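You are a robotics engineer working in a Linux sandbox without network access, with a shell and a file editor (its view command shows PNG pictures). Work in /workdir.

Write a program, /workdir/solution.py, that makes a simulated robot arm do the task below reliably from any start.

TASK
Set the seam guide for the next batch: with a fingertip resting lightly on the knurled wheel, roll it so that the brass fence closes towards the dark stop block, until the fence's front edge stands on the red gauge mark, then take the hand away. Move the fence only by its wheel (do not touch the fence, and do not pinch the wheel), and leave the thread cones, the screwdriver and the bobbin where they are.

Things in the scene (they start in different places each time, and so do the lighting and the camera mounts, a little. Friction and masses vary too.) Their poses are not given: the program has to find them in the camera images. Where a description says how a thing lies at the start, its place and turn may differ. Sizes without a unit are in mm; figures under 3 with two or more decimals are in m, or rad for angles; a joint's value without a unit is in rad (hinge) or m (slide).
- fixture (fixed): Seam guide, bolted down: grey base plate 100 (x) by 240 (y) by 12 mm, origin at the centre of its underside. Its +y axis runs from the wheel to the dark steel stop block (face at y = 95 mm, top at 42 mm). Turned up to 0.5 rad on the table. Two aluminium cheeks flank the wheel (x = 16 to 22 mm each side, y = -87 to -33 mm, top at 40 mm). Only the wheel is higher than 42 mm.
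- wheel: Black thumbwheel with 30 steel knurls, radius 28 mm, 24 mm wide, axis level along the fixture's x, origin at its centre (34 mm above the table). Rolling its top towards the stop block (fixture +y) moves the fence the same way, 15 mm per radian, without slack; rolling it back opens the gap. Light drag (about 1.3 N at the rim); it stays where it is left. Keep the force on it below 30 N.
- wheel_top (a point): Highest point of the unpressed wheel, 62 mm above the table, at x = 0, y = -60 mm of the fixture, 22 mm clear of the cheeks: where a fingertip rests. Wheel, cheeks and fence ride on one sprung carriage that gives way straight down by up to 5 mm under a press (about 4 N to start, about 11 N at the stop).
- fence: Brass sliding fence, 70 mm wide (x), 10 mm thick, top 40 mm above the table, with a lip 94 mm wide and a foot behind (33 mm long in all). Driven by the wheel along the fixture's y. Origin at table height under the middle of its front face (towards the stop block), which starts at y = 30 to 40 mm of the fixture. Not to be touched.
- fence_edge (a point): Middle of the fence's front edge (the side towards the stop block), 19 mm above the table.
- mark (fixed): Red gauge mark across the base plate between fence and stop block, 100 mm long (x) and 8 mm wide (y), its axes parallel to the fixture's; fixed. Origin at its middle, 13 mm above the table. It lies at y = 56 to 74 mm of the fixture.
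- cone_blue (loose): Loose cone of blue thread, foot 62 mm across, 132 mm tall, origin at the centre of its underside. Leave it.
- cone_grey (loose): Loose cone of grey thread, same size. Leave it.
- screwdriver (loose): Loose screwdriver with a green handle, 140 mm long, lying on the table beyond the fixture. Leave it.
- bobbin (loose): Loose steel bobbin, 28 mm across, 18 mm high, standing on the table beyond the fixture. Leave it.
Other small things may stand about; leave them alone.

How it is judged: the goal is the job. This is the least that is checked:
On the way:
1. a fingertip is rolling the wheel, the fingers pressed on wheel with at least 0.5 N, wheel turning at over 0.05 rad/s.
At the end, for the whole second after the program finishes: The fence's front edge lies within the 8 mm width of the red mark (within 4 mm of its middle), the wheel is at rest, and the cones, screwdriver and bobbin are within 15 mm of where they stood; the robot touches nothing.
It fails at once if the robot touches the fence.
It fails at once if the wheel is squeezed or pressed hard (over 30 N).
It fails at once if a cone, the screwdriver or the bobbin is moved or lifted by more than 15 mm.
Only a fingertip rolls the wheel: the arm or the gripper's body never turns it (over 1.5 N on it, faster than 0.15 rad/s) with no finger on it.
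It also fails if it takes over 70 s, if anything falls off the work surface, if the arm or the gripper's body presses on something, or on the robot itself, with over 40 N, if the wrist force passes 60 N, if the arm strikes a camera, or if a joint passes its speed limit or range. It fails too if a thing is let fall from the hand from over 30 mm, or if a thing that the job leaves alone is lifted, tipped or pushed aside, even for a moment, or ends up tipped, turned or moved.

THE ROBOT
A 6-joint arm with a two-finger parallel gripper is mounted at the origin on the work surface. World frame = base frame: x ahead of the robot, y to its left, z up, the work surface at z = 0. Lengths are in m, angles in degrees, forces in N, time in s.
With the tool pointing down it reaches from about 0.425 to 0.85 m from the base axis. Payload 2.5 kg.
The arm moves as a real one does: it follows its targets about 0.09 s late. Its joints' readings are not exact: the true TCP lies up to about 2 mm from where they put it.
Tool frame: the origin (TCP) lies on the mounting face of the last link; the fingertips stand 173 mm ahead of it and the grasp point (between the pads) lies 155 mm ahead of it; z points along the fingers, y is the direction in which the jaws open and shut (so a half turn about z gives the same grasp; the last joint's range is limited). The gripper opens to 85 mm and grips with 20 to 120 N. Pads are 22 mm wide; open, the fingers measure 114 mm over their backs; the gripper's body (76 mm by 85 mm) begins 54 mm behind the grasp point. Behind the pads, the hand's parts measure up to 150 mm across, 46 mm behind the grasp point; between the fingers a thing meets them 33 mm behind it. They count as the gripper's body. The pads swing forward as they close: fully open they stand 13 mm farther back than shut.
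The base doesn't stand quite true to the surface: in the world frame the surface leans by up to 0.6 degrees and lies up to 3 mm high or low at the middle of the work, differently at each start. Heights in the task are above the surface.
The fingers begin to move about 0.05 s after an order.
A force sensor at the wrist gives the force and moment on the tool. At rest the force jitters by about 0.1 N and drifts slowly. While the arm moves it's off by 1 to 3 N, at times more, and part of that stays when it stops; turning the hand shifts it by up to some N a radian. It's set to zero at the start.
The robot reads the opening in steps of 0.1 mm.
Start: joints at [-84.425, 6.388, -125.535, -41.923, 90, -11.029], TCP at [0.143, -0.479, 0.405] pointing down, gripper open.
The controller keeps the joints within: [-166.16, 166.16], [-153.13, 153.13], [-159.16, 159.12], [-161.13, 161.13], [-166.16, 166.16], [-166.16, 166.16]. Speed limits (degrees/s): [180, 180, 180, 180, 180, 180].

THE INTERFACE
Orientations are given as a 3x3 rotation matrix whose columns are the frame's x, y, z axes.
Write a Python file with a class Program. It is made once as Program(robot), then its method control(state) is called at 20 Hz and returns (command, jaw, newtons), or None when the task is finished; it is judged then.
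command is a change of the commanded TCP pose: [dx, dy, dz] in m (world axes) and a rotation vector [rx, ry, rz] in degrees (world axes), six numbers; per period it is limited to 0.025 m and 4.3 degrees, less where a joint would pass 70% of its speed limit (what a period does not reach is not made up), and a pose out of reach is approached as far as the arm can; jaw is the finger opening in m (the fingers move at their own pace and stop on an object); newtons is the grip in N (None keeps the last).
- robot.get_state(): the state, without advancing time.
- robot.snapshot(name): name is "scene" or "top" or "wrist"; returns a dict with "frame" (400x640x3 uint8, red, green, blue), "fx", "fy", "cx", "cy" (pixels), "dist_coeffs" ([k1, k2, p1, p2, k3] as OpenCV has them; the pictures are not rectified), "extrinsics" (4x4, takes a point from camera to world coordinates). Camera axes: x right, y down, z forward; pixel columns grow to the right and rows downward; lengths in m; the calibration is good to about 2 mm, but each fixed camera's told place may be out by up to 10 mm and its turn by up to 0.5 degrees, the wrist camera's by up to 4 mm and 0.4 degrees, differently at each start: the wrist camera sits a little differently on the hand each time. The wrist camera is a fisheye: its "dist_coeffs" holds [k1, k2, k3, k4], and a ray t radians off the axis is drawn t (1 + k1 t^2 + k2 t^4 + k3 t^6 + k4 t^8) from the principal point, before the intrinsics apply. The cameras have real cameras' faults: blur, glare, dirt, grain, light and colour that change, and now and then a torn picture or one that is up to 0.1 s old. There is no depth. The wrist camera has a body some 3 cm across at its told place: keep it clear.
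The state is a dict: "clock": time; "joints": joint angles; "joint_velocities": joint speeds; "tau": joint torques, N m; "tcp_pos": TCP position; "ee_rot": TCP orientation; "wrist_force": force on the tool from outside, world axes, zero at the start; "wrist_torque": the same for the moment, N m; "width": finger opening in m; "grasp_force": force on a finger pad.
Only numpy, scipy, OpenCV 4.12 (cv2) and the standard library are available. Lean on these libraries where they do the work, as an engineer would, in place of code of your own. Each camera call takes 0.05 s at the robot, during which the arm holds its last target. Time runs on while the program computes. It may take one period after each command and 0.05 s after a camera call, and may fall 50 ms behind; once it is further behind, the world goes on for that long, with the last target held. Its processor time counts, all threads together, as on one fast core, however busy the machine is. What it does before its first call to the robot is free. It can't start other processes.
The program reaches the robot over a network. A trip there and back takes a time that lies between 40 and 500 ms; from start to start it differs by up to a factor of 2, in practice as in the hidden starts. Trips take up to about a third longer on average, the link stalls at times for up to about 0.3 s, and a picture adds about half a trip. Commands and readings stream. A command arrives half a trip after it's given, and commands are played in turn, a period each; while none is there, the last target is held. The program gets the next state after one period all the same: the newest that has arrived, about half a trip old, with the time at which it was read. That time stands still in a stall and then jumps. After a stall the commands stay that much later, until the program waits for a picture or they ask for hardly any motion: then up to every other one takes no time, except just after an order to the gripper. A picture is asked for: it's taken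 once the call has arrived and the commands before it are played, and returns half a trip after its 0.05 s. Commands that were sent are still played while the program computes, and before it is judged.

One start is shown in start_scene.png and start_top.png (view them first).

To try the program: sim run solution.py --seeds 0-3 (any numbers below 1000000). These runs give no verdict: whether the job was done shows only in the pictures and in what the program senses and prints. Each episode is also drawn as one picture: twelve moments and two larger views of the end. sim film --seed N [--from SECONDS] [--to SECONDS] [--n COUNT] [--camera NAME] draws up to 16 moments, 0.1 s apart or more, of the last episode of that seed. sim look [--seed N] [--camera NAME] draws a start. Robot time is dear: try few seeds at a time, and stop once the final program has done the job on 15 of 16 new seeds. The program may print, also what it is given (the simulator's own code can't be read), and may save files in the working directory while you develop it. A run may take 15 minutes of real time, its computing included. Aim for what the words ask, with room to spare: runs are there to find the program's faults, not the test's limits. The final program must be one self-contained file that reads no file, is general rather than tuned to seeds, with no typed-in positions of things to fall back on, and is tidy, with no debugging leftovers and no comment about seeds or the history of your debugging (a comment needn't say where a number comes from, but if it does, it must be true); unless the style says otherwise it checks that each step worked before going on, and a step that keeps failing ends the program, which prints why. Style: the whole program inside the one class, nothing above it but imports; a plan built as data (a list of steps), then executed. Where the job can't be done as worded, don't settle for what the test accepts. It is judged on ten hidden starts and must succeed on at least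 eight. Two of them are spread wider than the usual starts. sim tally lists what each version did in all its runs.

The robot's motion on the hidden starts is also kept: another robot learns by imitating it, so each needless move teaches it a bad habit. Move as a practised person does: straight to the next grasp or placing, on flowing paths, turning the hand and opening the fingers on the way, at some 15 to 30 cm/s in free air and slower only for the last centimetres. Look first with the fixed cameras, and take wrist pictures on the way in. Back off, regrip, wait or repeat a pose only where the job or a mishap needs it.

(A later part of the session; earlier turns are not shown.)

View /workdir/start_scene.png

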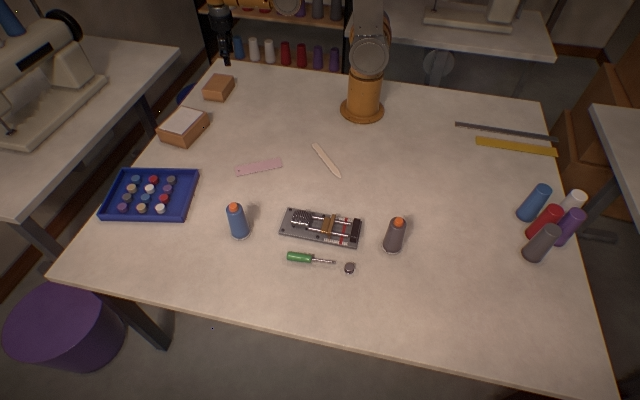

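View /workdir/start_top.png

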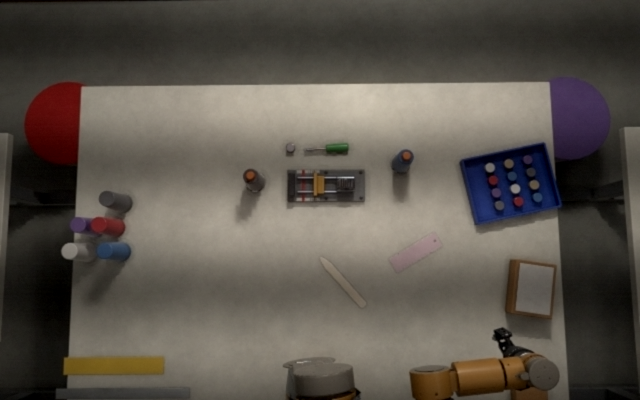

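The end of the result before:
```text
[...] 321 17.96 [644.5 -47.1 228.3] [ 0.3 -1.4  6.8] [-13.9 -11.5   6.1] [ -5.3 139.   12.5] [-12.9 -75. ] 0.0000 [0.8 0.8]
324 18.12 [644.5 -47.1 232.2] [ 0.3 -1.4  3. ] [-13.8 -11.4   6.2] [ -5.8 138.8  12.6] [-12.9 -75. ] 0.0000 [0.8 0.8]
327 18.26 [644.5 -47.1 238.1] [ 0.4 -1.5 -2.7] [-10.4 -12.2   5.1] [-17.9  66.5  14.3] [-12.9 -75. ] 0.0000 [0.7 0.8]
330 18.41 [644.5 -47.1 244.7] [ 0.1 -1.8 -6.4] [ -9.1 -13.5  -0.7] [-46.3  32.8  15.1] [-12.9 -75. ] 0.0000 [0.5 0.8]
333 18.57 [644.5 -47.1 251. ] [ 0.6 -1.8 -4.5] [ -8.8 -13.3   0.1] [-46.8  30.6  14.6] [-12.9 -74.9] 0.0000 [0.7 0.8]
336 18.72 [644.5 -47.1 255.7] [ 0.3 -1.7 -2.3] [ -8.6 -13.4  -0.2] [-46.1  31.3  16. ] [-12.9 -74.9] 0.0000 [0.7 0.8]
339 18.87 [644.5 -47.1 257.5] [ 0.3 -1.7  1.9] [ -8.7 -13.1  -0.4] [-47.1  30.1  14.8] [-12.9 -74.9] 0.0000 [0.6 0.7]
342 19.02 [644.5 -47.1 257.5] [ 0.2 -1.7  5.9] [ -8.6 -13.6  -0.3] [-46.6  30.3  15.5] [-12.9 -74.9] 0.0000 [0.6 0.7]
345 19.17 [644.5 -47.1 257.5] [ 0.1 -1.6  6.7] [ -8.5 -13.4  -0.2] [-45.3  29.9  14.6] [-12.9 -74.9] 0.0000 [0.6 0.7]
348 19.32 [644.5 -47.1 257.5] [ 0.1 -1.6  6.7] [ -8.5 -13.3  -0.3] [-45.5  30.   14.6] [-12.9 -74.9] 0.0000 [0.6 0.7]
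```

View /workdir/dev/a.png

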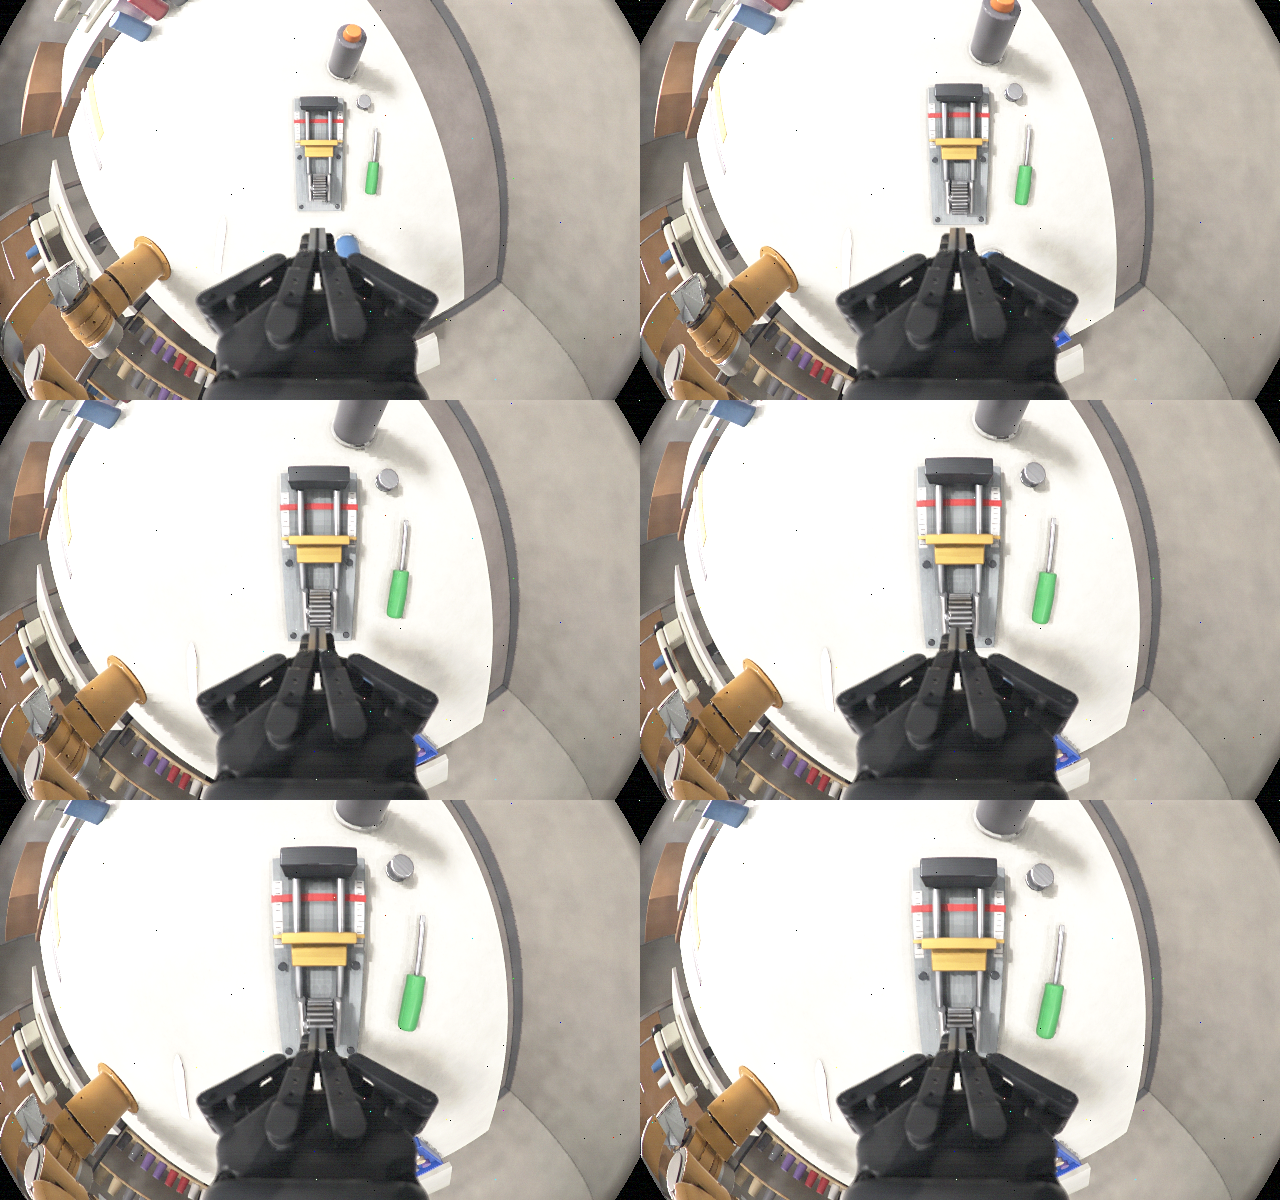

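```bash
cd /workdir; python3 -c "
from dev.u import *
log,pics=pickle.load(open('dev/p1.pkl','rb'))
W=[p[1] for p in pics if p[0]=='wrist']
ey=np.array([.47,.883,0]);ex=np.array([.883,-.47,0]);c=np.array([.668,-.003,0.014])
X,Y=np.meshgrid(np.arange(-80,80,.25),np.arange(140,-140,-.25))
P=c+X[...,None]*ex/1e3+Y[...,None]*ey/1e3
o=[]
for k in (2,3,5):
  uv=project(W[k],P,True).astype('f4'); o.append(cv2.remap(W[k]['frame'][...,::-1],uv,None,cv2.INTER_CUBIC))
  print(W[k]['extrinsics'][:3,3], (W[k]['extrinsics'][:3,3]-c)@ex,(W[k]['extrinsics'][:3,3]-c)@ey)
cv2.imwrite('dev/a.png',np.hstack(o))
cv2.imwrite('dev/b.png',np.hstack([cv2.resize(W[k]['frame'][40:280,260:380,::-1],None,fx=5,fy=5,interpolation=cv2.INTER_CUBIC) for k in (2,4,5)]))
"
```

View /workdir/dev/a.png

View /workdir/dev/b.png

View /workdir/pics/film_2_0.png

```text
[0.68111028 0.01262485 0.24813326] 0.004232702235381796 0.019958575390371776
[0.68100995 0.01262108 0.2279232 ] 0.004145875699367732 0.019908092633628218
[0.68586551 0.02178746 0.20656867] 0.0041251423609838 0.030284116221212524
```

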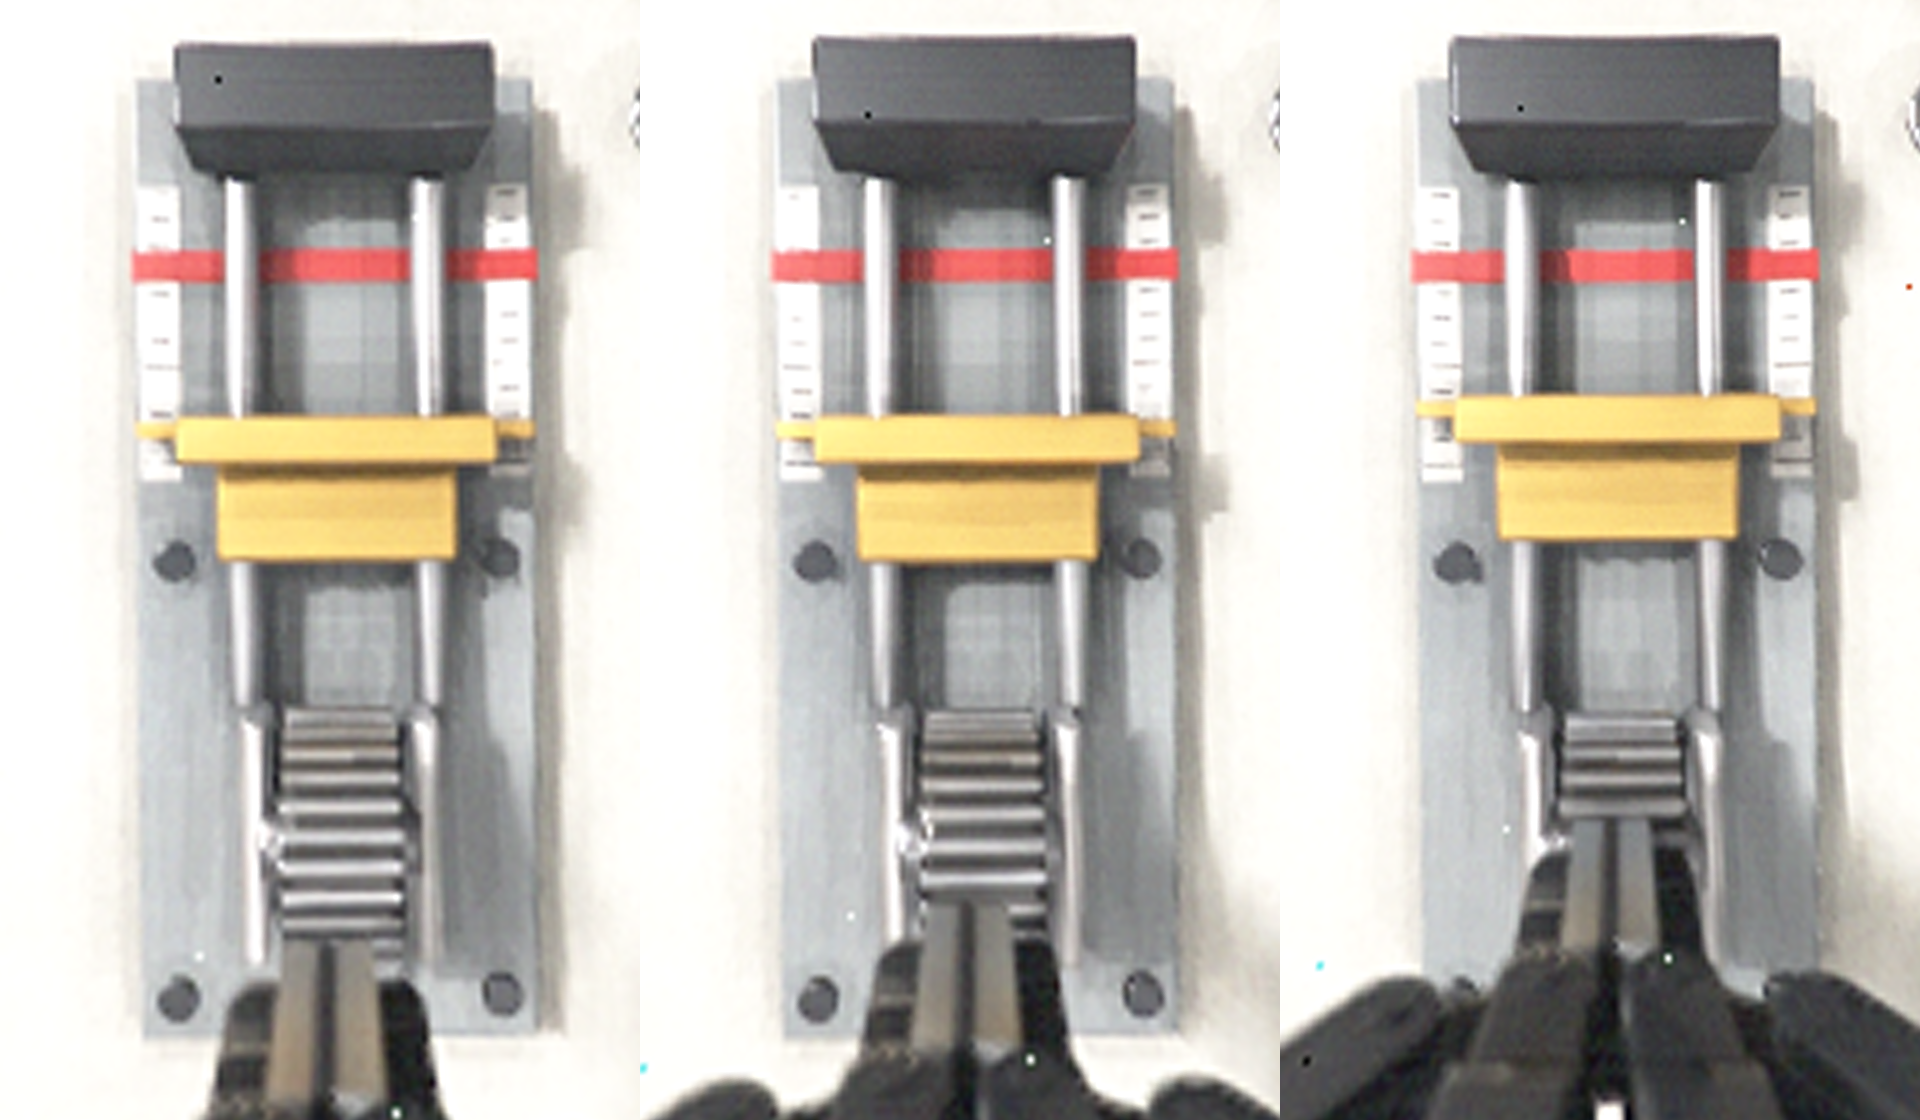

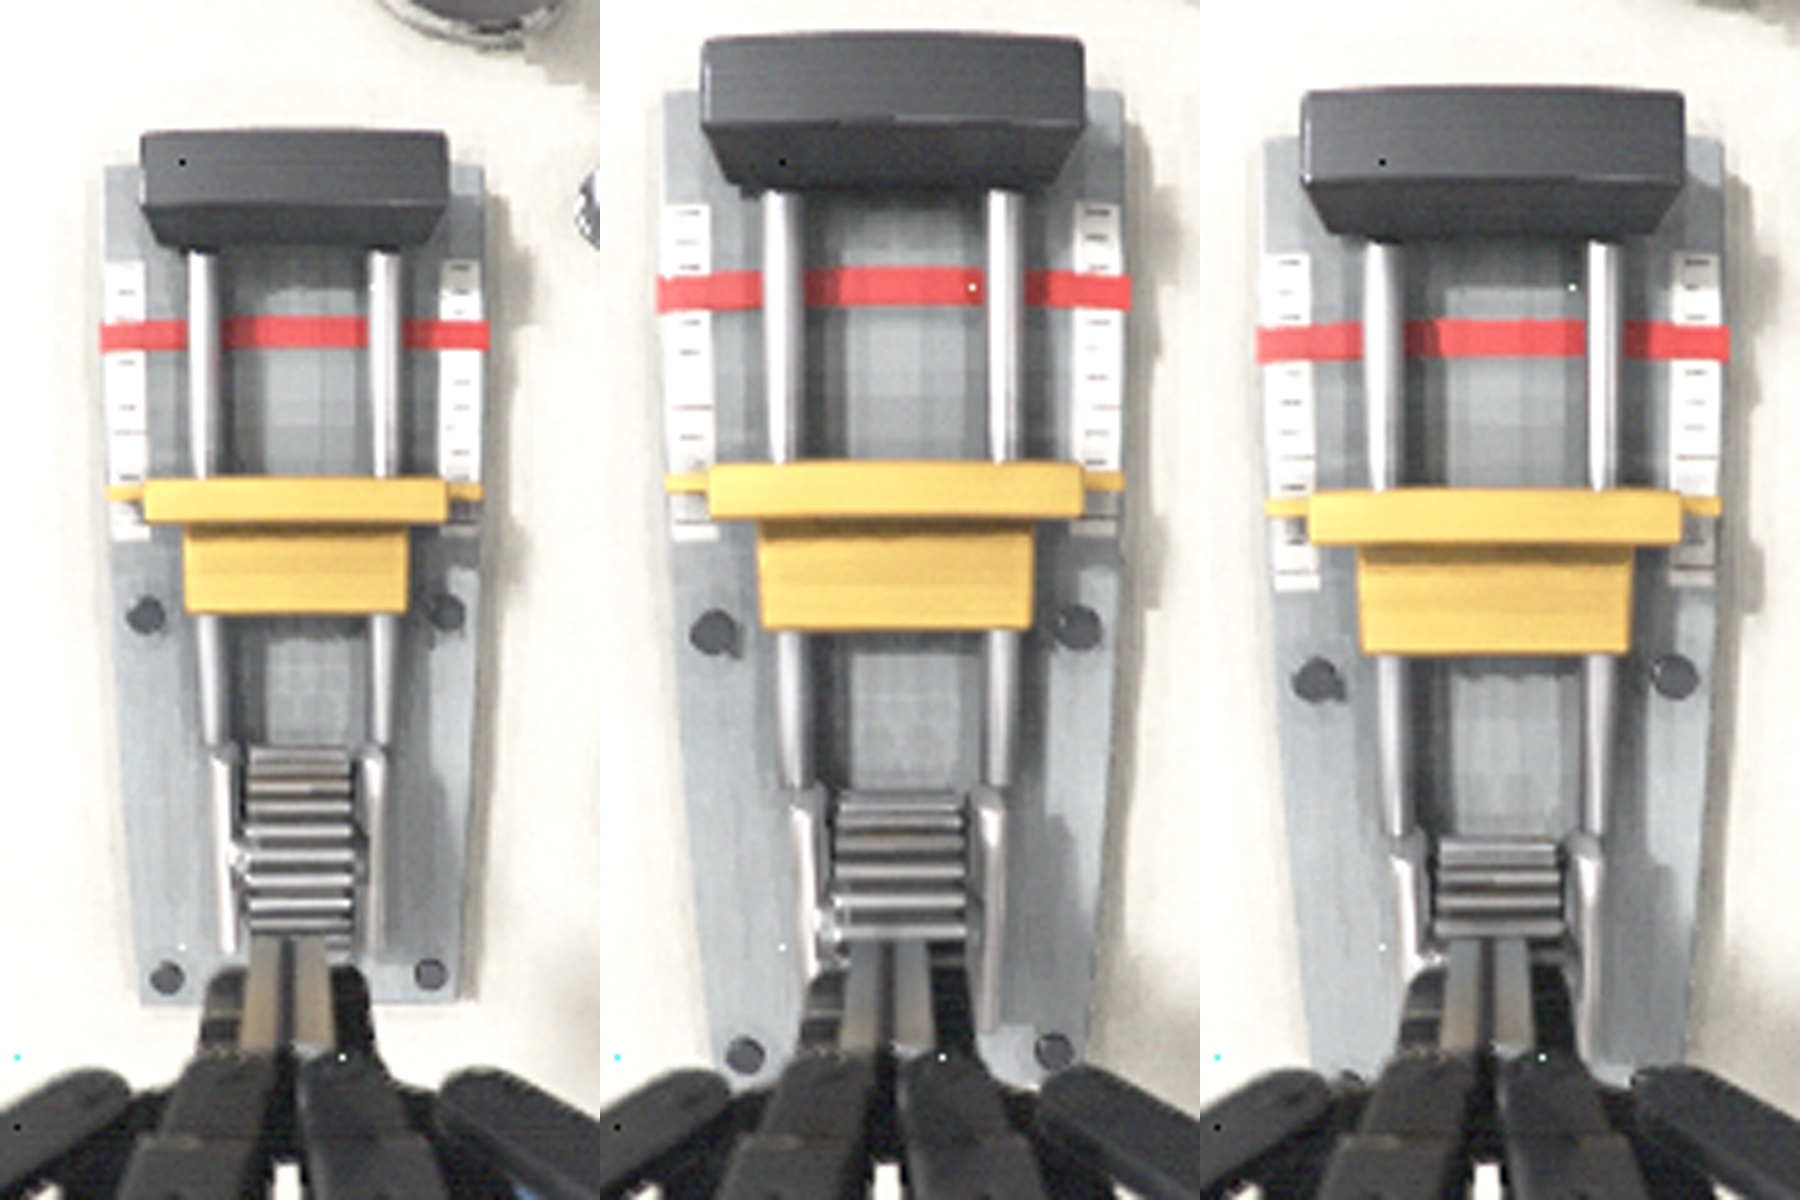

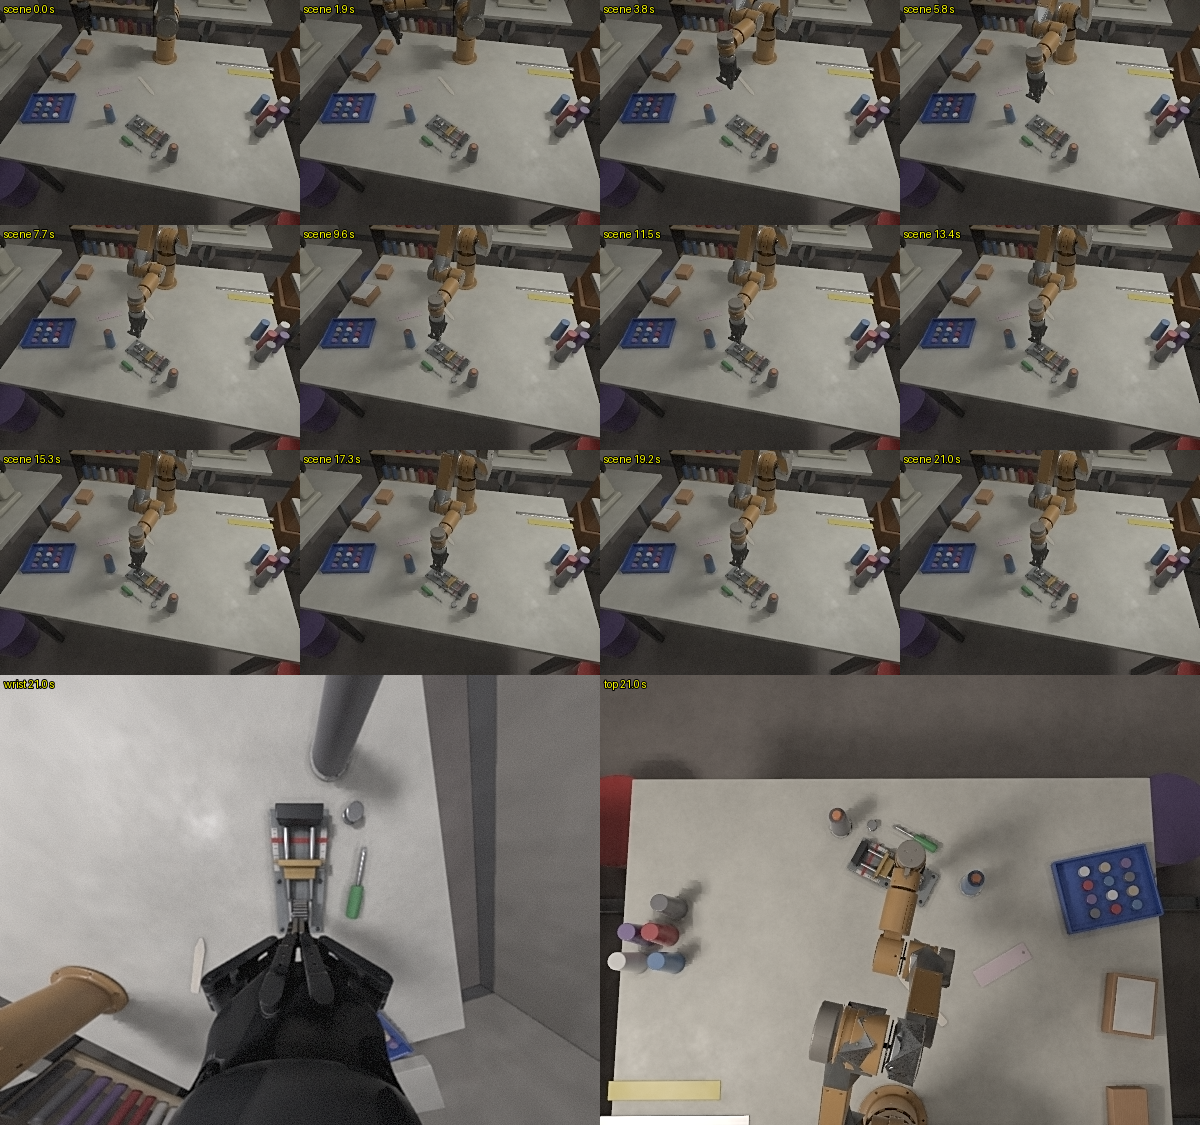

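```bash
cd /workdir; cat > solution.py <<'E'
import cv2
import numpy as np
from scipy.interpolate import BPoly
from scipy.optimize import least_squares
from scipy.spatial.transform import Rotation


class Program:
    """Rolls the seam guide's wheel with the shut fingertips until the fence is on the mark.

    The fixed cameras find the fixture.  The wrist camera, carried on the fence's
    side of the hand, refines its pose and measures the gap from fence to mark.
    The wrist force tells how far the wheel's sprung carriage is pressed down, and
    so where the rim really is.

    Lengths are in m and angles in rad, except where marked mm.  A fixture pose is
    (x, y, z, yaw) in the world.  A stroke position is rim travel, zero with the
    fingertip centred on top of the wheel and positive towards the stop block.
    """

    UP = np.array([0.0, 0.0, 1.0])
    PERIOD = 0.05

    # Hand
    TIP_LENGTH = 0.173
    TIP_HALF_WIDTH = 0.011
    GRIP = 20.0
    LAST_JOINT_LIMIT = np.radians(158)
    WORKSPACE = ((0.25, 1.0), (-0.55, 0.55))

    # Fixture
    PLATE_TOP = 0.012
    WHEEL_Y = -0.060
    WHEEL_TOP = 0.062
    WHEEL_RADIUS = 0.028
    RIM_PER_FENCE = 28 / 15
    SPRING_PRELOAD = 4.0
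    SPRING_RATE = 1400.0
    FENCE_START = 0.035
    MARK_MIDWAY = 0.065

    # Motion
    TRAVEL_SPEED = 0.28
    NEAR_SPEED = 0.15
    ROLL_SPEED = 0.04
    CREEP_SPEED = 0.009
    TURN_SPEED = np.radians(70)
    HOVER = 0.05            # fingertip above the wheel for the first wrist picture
    AWAY = 0.11             # fingertip above the wheel at the end
    PRESS = 0.0022          # commanded depth below the unpressed rim
    MAX_LEAD = 0.004        # how far a descent may run ahead of the delayed readings
    STROKE_REACH = 0.028    # planned strokes stay within this stroke position
    STROKE_LIMIT = 0.032    # a correction may run on to this one

    # Checks
    TOUCH_FORCE = 2.5
    MAX_FORCE = 18.0
    GAP_AIM = 0.0015
    GAP_ACCEPT = 0.0025
    MAX_TRIES = 3
    MAX_STROKES = 7
    TIME_LIMIT = 60.0

    class StepFailed(Exception):
        """A step's own check did not pass."""

    def __init__(self, robot):
        self.robot = robot
        self.state = robot.get_state()
        self.tip = self.measured_tip()          # commanded fingertip position
        self.heading = np.arctan2(self.state["ee_rot"][1, 0], self.state["ee_rot"][0, 0])
        self.pose = None
        self.fence = self.FENCE_START
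        self.mark = self.MARK_MIDWAY
        self.wheel = None                       # top of the wheel, as the camera saw it
        self.rim_shift = np.zeros(2)            # its correction by touch: along, up
        self.rim_cov = np.diag([0.0025, 0.0025]) ** 2
        self.free_force = np.zeros(3)
        self.contact = None                     # stroke position while on the wheel
        self.strokes = 0
        self.plan = [("locate",), ("reach",), ("survey",), ("decide",)]
        self.commands = self.execute()

    def control(self, state):
        self.state = state
        return next(self.commands, None)

    # ------------------------------------------------------------------ plan

    def execute(self):
        """Runs the plan; each entry names a step method and gives its arguments."""
        while self.plan:
            name, *args = self.plan.pop(0)
            for _ in range(self.MAX_TRIES):
                try:
                    yield from getattr(self, name)(*args) or ()
                    break
                except self.StepFailed as failure:
                    print(f"{name}: {failure}")
            else:
                print(f"Stopped: step '{name}' keeps failing.")
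                if self.contact is not None:
                    yield from self.withdraw()
                return

    def decide(self):
        """Extends the plan according to the gap that was last measured."""
        gap = self.mark - self.fence
        travel = gap * self.RIM_PER_FENCE
        touching = self.contact is not None
        if not touching and abs(gap) <= self.GAP_ACCEPT:
            print(f"Done: the fence is {1000 * gap:+.1f} mm from the middle of the mark.")
            return
        if abs(gap) <= self.GAP_AIM:
            steps = [("withdraw",)]
        elif self.strokes >= self.MAX_STROKES or self.state["clock"] > self.TIME_LIMIT:
            print(f"Stopped: {1000 * gap:+.1f} mm still to go after {self.strokes} strokes.")
            self.plan = [("withdraw",)] if touching else []
            return
        elif touching and abs(self.contact + travel) <= self.STROKE_LIMIT:
            steps = [("roll", self.contact + travel)]
        else:
            half = self.half_stroke(travel)
            steps = [("touch", -half), ("roll", half)]
        self.plan += steps + [("gauge",), ("decide",)]

    def half_stroke(self, travel):
        """Half of one of the fewest equal strokes that make up this rim travel."""
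        return travel / np.ceil(abs(travel) / (2 * self.STROKE_REACH)) / 2

    # ----------------------------------------------------------------- steps

    def locate(self):
        """Finds the fixture roughly with the two fixed cameras."""
        middle = np.r_[np.mean(self.WORKSPACE, axis=1), 0.0, 0.0]
        extent = np.ptp(self.WORKSPACE, axis=1) / 2
        yaws = np.radians(np.arange(-44, 45, 4))
        found = [self.match(self.picture(name), middle, extent, yaws) for name in ("top", "scene")]
        (score, pose), (_, other) = sorted(found, key=lambda item: -item[0])
        if np.linalg.norm(pose[:2] - other[:2]) < 0.05 and abs(pose[3] - other[3]) < 0.2:
            self.pose = (pose + other) / 2
        elif score > 0.6:
            self.pose = pose
        else:
            raise self.StepFailed("the fixed cameras do not agree on a fixture")

    def reach(self):
        """Swings over the cones and down to above the wheel, shutting and turning the hand."""
        goal = self.to_world(self.pose, [0.0, self.WHEEL_Y - 0.02, self.WHEEL_TOP + self.HOVER])
        # The curve is laid out in cylinder coordinates to stay within the arm's reach.
        start, end = (np.array([np.hypot(*p[:2]), np.arctan2(p[1], p[0]), p[2]])
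                      for p in (self.tip, goal))
        above = np.r_[end[:2], start[2]]
        radius, bearing, height = self.curve(start, (start + above) / 2, above, end).T
        path = np.c_[radius * np.cos(bearing), radius * np.sin(bearing), height]
        yield from self.follow(path, self.TRAVEL_SPEED, 0.7, self.heading_at(goal))
        yield from self.settle()

    def survey(self):
        """Measures fixture, fence and mark from above the wheel."""
        view = self.picture("wrist")
        self.state = self.robot.get_state()
        yaws = self.pose[3] + np.radians(np.arange(-9, 10, 3))
        _, rough = self.match(view, self.pose, (0.12, 0.19), yaws)
        self.pose, self.fence, self.mark = self.fit(view, rough, find_mark=True)
        self.wheel = self.to_world(self.pose, [0.0, self.WHEEL_Y, self.WHEEL_TOP])
        self.free_force = self.state["wrist_force"].copy()
        if self.state["width"] > 0.003:
            raise self.StepFailed("the fingers are not shut")
        if np.linalg.norm(self.measured_tip() - self.tip) > 0.03:
            raise self.StepFailed("the hand has not arrived above the wheel")
        self.tip = self.measured_tip()

    def touch(self, position):
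        """Brings the fingertip down on the rim at a stroke position, feeling for contact."""
        along = self.rim_shift[0] + self.tip_offset(position)
        height, slope = self.rim_height(along)
        doubt = np.sqrt(slope @ self.rim_cov @ slope)
        gate = self.over_wheel(along, height + 0.002 + 2 * doubt)
        if self.contact is None:
            rise = self.UP * abs(self.tip[2] - gate[2]) / 2
            path, speed = self.curve(self.tip, gate + rise, gate), self.NEAR_SPEED
        else:
            crest = self.wheel[2] + self.rim_shift[1] + 0.018
            path = self.curve(self.tip, np.r_[self.tip[:2], crest], np.r_[gate[:2], crest], gate)
            speed = self.NEAR_SPEED * 2 / 3
        self.contact = position
        yield from self.follow(path, speed, 0.4, self.heading_at(gate), self.CREEP_SPEED)
        floor = gate[2] - 0.007 - 4 * doubt
        while self.load()[2] < self.TOUCH_FORCE or self.measured_tip()[2] > gate[2] + 0.005:
            if self.tip[2] < floor:
                raise self.StepFailed("the wheel is not under the fingertip")
            lowest = min(self.measured_tip()[2], gate[2]) - self.MAX_LEAD
            drop = np.clip(self.tip[2] - lowest, 0.0, self.CREEP_SPEED * self.PERIOD)
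            yield self.command(self.tip - self.UP * drop)
        self.feel_rim()

    def roll(self, end):
        """Strokes along the rim to a stroke position, keeping the carriage lightly pressed."""
        self.strokes += 1
        start = self.contact
        origin = self.along(self.tip) - self.tip_offset(start)
        for share in self.progress(abs(end - start) / self.ROLL_SPEED, 0.4):
            if np.linalg.norm(self.load()) > self.MAX_FORCE:
                yield from self.follow(self.curve(self.tip, self.tip + 0.004 * self.UP),
                                       self.ROLL_SPEED, 0.1)
                raise self.StepFailed("too much force on the wheel")
            self.feel_rim()
            self.contact = start + share * (end - start)
            along = origin + self.tip_offset(self.contact)
            height = self.rim_height(along)[0]
            depth = self.rim_height(self.along(self.tip))[0] - (self.tip[2] - self.wheel[2])
            depth += np.clip(self.PRESS - depth, -0.001, 0.0005)
            yield self.command(self.over_wheel(along, height - depth))
        yield from self.settle()

    def gauge(self):
        """Measures where the fence now stands."""
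        _, self.fence, _ = self.fit(self.picture("wrist"), self.pose, find_mark=False)

    def withdraw(self):
        """Lifts the hand straight off the wheel."""
        goal = np.r_[self.tip[:2], self.wheel[2] + self.AWAY]
        yield from self.follow(self.curve(self.tip, goal), self.NEAR_SPEED * 4 / 3, 0.5)
        self.contact = None
        yield from self.settle()

    # ---------------------------------------------------------------- motion

    def measured_tip(self):
        return self.state["tcp_pos"] + self.TIP_LENGTH * self.state["ee_rot"][:, 2]

    def heading_at(self, goal):
        """Heading of tool x along the fixture's y, as near as the last joint allows."""
        here = self.state["tcp_pos"]
        swing = np.arctan2(goal[1], goal[0]) - np.arctan2(here[1], here[0])
        facing = np.arctan2(self.state["ee_rot"][1, 0], self.state["ee_rot"][0, 0])
        neutral = facing + swing + np.radians(self.state["joints"][5])
        return np.clip(self.pose[3] + np.pi / 2,
                       neutral - self.LAST_JOINT_LIMIT, neutral + self.LAST_JOINT_LIMIT)

    def command(self, tip, heading=None):
        """One period's command; the tool stays upright and the fingers shut."""
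        heading = self.heading if heading is None else heading
        change = np.r_[tip - self.tip, 0.0, 0.0, np.degrees(heading - self.heading)]
        self.tip, self.heading = tip, heading
        return change, 0.0, self.GRIP

    def settle(self):
        """Lets the arm catch up with its target before a picture."""
        for _ in range(3):
            yield self.command(self.tip)

    @staticmethod
    def curve(*points):
        """Closely spaced points of the Bezier curve with these control points."""
        return BPoly(np.array(points)[:, None], [0, 1])(np.linspace(0, 1, 200))

    def progress(self, cruise_time, ramp_time, end_ratio=0.0):
        """Share of a move done after each period, with smooth speed ramps."""
        total = cruise_time + ramp_time
        count = int(np.ceil(total / self.PERIOD))
        times = (np.arange(count) + 0.5) * total / count
        rise = np.sin(np.pi / 2 * np.minimum(times / ramp_time, 1.0)) ** 2
        speed = rise * (end_ratio + (1 - end_ratio) * rise[::-1])
        return np.cumsum(speed) / speed.sum()

    def follow(self, path, speed, ramp_time, heading=None, end_speed=0.0):
        """Moves the fingertip along a path, turning the hand on the way."""
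        arc = np.r_[0.0, np.cumsum(np.linalg.norm(np.diff(path, axis=0), axis=1))]
        first = self.heading
        turn = 0.0 if heading is None else heading - first
        cruise_time = max(arc[-1] / speed, abs(turn) / self.TURN_SPEED)
        for share in self.progress(cruise_time, ramp_time, end_speed / speed):
            tip = np.array([np.interp(share * arc[-1], arc, axis) for axis in path.T])
            yield self.command(tip, first + share * turn)

    # --------------------------------------------------- fingertip and wheel

    def load(self):
        return self.state["wrist_force"] - self.free_force

    def along(self, point):
        """Distance of a world point past the wheel's top, along the fixture's y."""
        return (point - self.wheel) @ self.axes(self.pose)[:, 1]

    def over_wheel(self, along, height):
        return self.wheel + self.axes(self.pose) @ [0.0, along, height]

    def tip_offset(self, position):
        """Where the fingertip's middle is at a stroke position.

        Its flat end drives the wheel like a rack; beyond that its edge rides round the rim.
        """
        flat = np.clip(position, -self.TIP_HALF_WIDTH, self.TIP_HALF_WIDTH)
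        return flat + self.WHEEL_RADIUS * np.sin((position - flat) / self.WHEEL_RADIUS)

    def rim_height(self, along):
        """Height at which the fingertip just touches, and its derivative by rim_shift."""
        offset = along - self.rim_shift[0]
        overhang = offset - np.clip(offset, -self.TIP_HALF_WIDTH, self.TIP_HALF_WIDTH)
        angle = np.arcsin(np.clip(overhang / self.WHEEL_RADIUS, -0.85, 0.85))
        height = self.rim_shift[1] - self.WHEEL_RADIUS * (1 - np.cos(angle))
        return height, np.array([np.tan(angle), 1.0])

    def feel_rim(self):
        """Kalman update of the wheel's place from the fingertip's height and load."""
        tip, force = self.measured_tip(), self.load()[2]
        expected, slope = self.rim_height(self.along(tip))
        sunk = max(force - self.SPRING_PRELOAD, 0.0) / self.SPRING_RATE
        surprise = tip[2] - self.wheel[2] + sunk - expected
        if force < self.TOUCH_FORCE:
            surprise = min(surprise, 0.0)       # without contact the rim can only be lower
        cov = self.rim_cov + np.eye(2) * 0.0001 ** 2
        gain = cov @ slope / (slope @ cov @ slope + 0.0008 ** 2)
        self.rim_shift = self.rim_shift + gain * surprise
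        self.rim_cov = cov - np.outer(gain, slope @ cov)

    # ---------------------------------------------------------------- vision

    @staticmethod
    def axes(pose):
        return Rotation.from_euler("z", pose[3]).as_matrix()

    def to_world(self, pose, points):
        return np.asarray(points) @ self.axes(pose).T + pose[:3]

    def picture(self, name):
        return dict(self.robot.snapshot(name), fisheye=name == "wrist")

    @staticmethod
    def sample(view, points):
        """The picture's colours at a 2-D array of world points."""
        camera = view["extrinsics"]
        local = (points.reshape(-1, 1, 3) - camera[:3, 3]) @ camera[:3, :3]
        matrix = np.array([[view["fx"], 0, view["cx"]], [0, view["fy"], view["cy"]], [0, 0, 1]])
        project = cv2.fisheye.projectPoints if view["fisheye"] else cv2.projectPoints
        pixels, _ = project(local, np.zeros(3), np.zeros(3), matrix,
                            np.asarray(view["dist_coeffs"], float))
        pixels = pixels.reshape(*points.shape[:2], 2).astype(np.float32)
        return cv2.remap(view["frame"].astype(np.float32), pixels, None, cv2.INTER_LINEAR,
                         borderMode=cv2.BORDER_REPLICATE)

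    @staticmethod
    def onto_plane(view, points, height):
        """Where the camera's rays through world points meet a level plane."""
        eye = view["extrinsics"][:3, 3]
        rays = points - eye
        return eye + rays * ((height - eye[2]) / rays[..., 2])[..., None]

    def blocks(self):
        """The fixture as coloured boxes, lowest first: x, y and z ranges in mm, RGB."""
        fence, mark = 1000 * self.fence, 1000 * self.mark
        brass, dark, steel = (0.85, 0.6, 0.25), (0.25,) * 3, (0.7,) * 3
        boxes = [((-50, 50), (-120, 120), (0, 12), (0.5,) * 3)]
        for side in (-1, 1):
            boxes += [((38 * side, 48 * side), (20, 93), (12, 13), (0.95,) * 3)]
            boxes += [((36 * side, 44 * side), (y - 4, y + 4), (12, 15), dark) for y in (-108, 0)]
        boxes += [((-50, 50), (mark - 8, mark + 8), (12, 13), (0.65, 0.4, 0.4))]
        for side in (-1, 1):
            boxes += [((19 * side, 25 * side), (-33, 95), (20, 26), steel),
                      ((16 * side, 22 * side), (-87, -33), (30, 40), (0.55,) * 3)]
        return boxes + [((-28, 28), (fence - 33, fence - 10), (18, 28), brass),
                        ((-35, 35), (fence - 10, fence), (18, 40), brass),
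                        ((-35, 35), (95, 115), (12, 42), dark),
                        ((-12, 12), (-86, -34), (25, 52), (0.35,) * 3)]

    @staticmethod
    def features(colours):
        """Log brightness, brassiness and redness; the light's colour only offsets them."""
        red, green, blue = cv2.split(np.log(colours + 0.08 * np.median(colours)))
        return cv2.merge([(red + green + blue) / 3, 1.5 * (green - blue), 1.5 * (red - green)])

    def match(self, view, guess, extent, yaws):
        """Best (score, pose) of the drawn fixture in a plan view around a guessed pose."""
        cell, height = 0.003, guess[2] + self.PLATE_TOP
        axes = self.axes(guess)
        counts = np.ceil(np.array(extent) / cell).astype(int)
        # Projecting a coarse grid and enlarging it would lose the fisheye's curvature.
        x, y = np.meshgrid(*(cell * np.arange(-n, n + 1) for n in counts))
        grid = self.to_world(guess, np.dstack([x, y, np.full_like(x, self.PLATE_TOP)]))
        plan_view = self.features(self.sample(view, grid))
        boxes = self.blocks()
        corners = np.array([np.stack(np.meshgrid(*box[:3]), -1).reshape(-1, 3) for box in boxes])
        best_score, best_pose = -1.0, guess
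        for yaw in yaws:
            seen = self.onto_plane(view, self.to_world(np.r_[guess[:3], yaw], corners / 1000), height)
            outlines = ((seen - guess[:3]) @ axes)[..., :2] / cell
            half = np.ceil(np.abs(outlines).max(axis=(0, 1))).astype(int) + 3
            drawing = np.ones((*(3 * (2 * half[::-1] + 1)), 3), np.float32)
            for outline, box in zip(outlines, boxes):
                hull = cv2.convexHull(np.rint(3 * (outline + half) + 1).astype(np.int32))
                cv2.fillConvexPoly(drawing, hull, box[3])
            drawing = cv2.resize(drawing, None, fx=1 / 3, fy=1 / 3, interpolation=cv2.INTER_AREA)
            template = self.features(cv2.GaussianBlur(drawing, (0, 0), 0.8))
            scores = cv2.matchTemplate(plan_view, template, cv2.TM_CCOEFF_NORMED)
            _, score, _, corner = cv2.minMaxLoc(scores)
            if score > best_score:
                shift = np.r_[(corner + half - counts) * cell, 0.0]
                best_score, best_pose = score, np.r_[self.to_world(guess, shift), yaw]
        return best_score, best_pose

    @staticmethod
    def edges(find_mark):
        """Short pieces of the fixture's edges.

        Each row: middle x, y, z in mm (y from the part's origin), the direction in which
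        the channel rises (x, y), the channel (0 bright, 1 brass, 2 red), and the part
        (0 fixture, 1 fence, 2 mark).
        """
        rows = []
        for side in (-1, 1):
            rows += [(50 * side, y, 12, side, 0, 0, 0) for y in (-90, -70, -50, -30, -15, 12, 105)]
            rows += [(35 * side, y, 42, side, 0, 0, 0) for y in (102, 109)]
            rows += [(x * side, 115, 42, 0, 1, 0, 0) for x in (6, 17, 28)]
            rows += [(43 * side, 93, 13, 0, -1, 0, 0)]
            rows += [(38 * side, 86, 13, side, 0, 0, 0)]
            for y in (0, -108):
                rows += [(40 * side + 5 * dx, y + 5 * dy, 15, dx, dy, 0, 0)
                         for dx, dy in ((1, 0), (-1, 0), (0, 1), (0, -1))]
            rows += [(x * side, 0, 40, 0, -1, 1, 1) for x in (4, 12, 30)]
            rows += [(x * side, -33, 28, 0, 1, 1, 1) for x in (4, 12)]
            rows += [(28 * side, y, 28, -side, 0, 1, 1) for y in (-18, -27)]
            if find_mark:
                rows += [(x * side, 4 * dy, 13, 0, -dy, 2, 2) for x in (4, 12, 33, 44) for dy in (-1, 1)]
        return np.array(rows)

    def edge_strength(self, view, pose, middles, normals, channels, offsets):
        """Rise of each edge's channel when the edge is shifted by the offsets along its normal."""
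        across = np.cross(normals, self.UP)[:, None] * np.linspace(-0.002, 0.002, 3)[:, None]
        points = middles[:, None, None] + across[:, :, None] + normals[:, None, None] * offsets[:, None]
        colours = self.sample(view, self.to_world(pose, points).reshape(-1, len(offsets), 3))
        red, green, blue = cv2.split(colours / np.median(colours, axis=(0, 1)))
        layers = np.stack([(red + green + blue) / 3, green - blue, red - 2 * green + blue])
        profiles = layers.reshape(3, len(middles), 3, -1).mean(axis=2)[channels, np.arange(len(middles))]
        return np.gradient(cv2.GaussianBlur(profiles, (9, 1), 1.5), axis=1)

    def fit(self, view, pose, find_mark):
        """Fits the fixture's edges to a wrist picture; returns (pose, fence y, mark y)."""
        table = self.edges(find_mark)
        middles, channels, parts = table[:, :3] / 1000, table[:, 5], table[:, 6]
        normals = np.c_[table[:, 3:5], np.zeros(len(table))]
        guess = np.r_[pose, 0.055, self.mark]

        def placed(values):
            return middles + np.outer(np.r_[0.0, values[4:]][parts], [0, 1, 0])

        def misses(values, seen):
            points = self.onto_plane(view, seen, values[2] + middles[:, 2])
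            local = (points - values[:3]) @ self.axes(values)
            return np.sum((local - placed(values)) * normals, axis=1)

        # The fence and the mark may lie anywhere along their travel: slide their edges over it.
        offsets = np.linspace(-0.04, 0.04, 161)
        for part in (1, 2) if find_mark else (1,):
            rows = (parts == part) & (normals[:, 1] != 0)
            strength = self.edge_strength(view, pose, placed(guess)[rows],
                                          np.tile([0.0, 1.0, 0.0], (rows.sum(), 1)), channels[rows], offsets)
            guess[3 + part] += offsets[np.argmax(normals[rows, 1] @ strength)]

        values = guess
        for span in (0.005, 0.003, 0.002):
            offsets = np.linspace(-span, span, int(round(span / 0.00015)))
            strength = self.edge_strength(view, values, placed(values), normals, channels, offsets)
            peaks = strength.argmax(axis=1)
            usable = (peaks > 0) & (peaks < len(offsets) - 1) & (strength.max(axis=1) > 0.004)
            seen = self.to_world(values, placed(values) + normals * offsets[peaks, None])
            values = least_squares(
                lambda v: np.r_[usable * misses(v, seen), 0.02 * (v - guess)],
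                values, loss="cauchy", f_scale=span / 6, x_scale=[1, 1, 3, 10, 1, 1], max_nfev=15).x
        agree = usable & (np.abs(misses(values, seen)) < 0.001)
        for part, label in enumerate(("fixture", "fence", "mark")):
            if np.any(parts == part) and agree[parts == part].mean() < 0.5:
                raise self.StepFailed(f"the {label} is not clear in the wrist picture")
        return values[:4], values[4], values[5]
E
cat > dev/t1.py <<'E'
import sys,time; sys.path.insert(0,'/workdir')
from dev.u import *
from solution import Program
np.set_printoptions(precision=1,suppress=True,linewidth=200)
d=pickle.load(open(glob.glob('dev/p0_*')[0],'rb'))
log,pics=pickle.load(open('dev/p1.pkl','rb'))
class R:
    def get_state(s): return d['st']
    def snapshot(s,n): return d[n]
p=Program(R()); t=time.process_time(); p.locate(); print(p.pose*1e3,time.process_time()-t)
for c,v,st in pics:
    if c!='wrist': continue
    v=dict(v,fisheye=True); t=time.process_time()
    sc,r=p.match(v,p.pose,(.12,.19),p.pose[3]+np.radians(np.arange(-9,10,3))); t1=time.process_time()
    try:
        o=p.fit(v,r,True); print(round(sc,2),r*1e3,np.r_[o]*1e3,t1-t,time.process_time()-t1)
    except Exception as e: print(sc,r,e)
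E
python3 dev/t1.py
for s in $(seq 1 20); do for c in top scene; do f=$(sim look --seed $s --camera $c | awk '{print $2}'); cp $f dev/look_${c}_$s.png; done; done
```

```text
[ 671.5   -4.5    0.  -488.7] 0.5275190359999999
0.72 [ 674.1   -5.9    0.  -436.3] [ 671.5   -4.1    3.1 -483.9   33.6   72.9] 0.018397510999999866 0.02183187200000014
0.71 [ 674.1   -5.9    0.  -436.3] [ 671.7   -4.4    2.5 -479.6   34.    73.3] 0.017473795999999986 0.02710228300000006
0.64 [ 674.1   -5.9    0.  -436.3] [ 671.9   -4.6    1.7 -482.2   33.7   73.3] 0.017884498999999998 0.023293690000000034
0.57 [ 675.6   -3.3    0.  -436.3] [ 672.    -4.5    2.  -481.7   33.7   73.1] 0.017898210000000025 0.02082630399999985
0.45 [ 675.6   -3.3    0.  -436.3] [ 672.1   -4.7    2.2 -480.5   33.7   73.2] 0.01754273900000003 0.021824041999999988
0.42 [ 675.6   -3.3    0.  -436.3] [ 672.2   -4.6    1.5 -481.5   39.4   73. ] 0.018111600000000116 0.020892670000000058
0.567507266998291 [ 0.7 -0.   0.  -0.4] the fixture is not clear in the wrist picture
```

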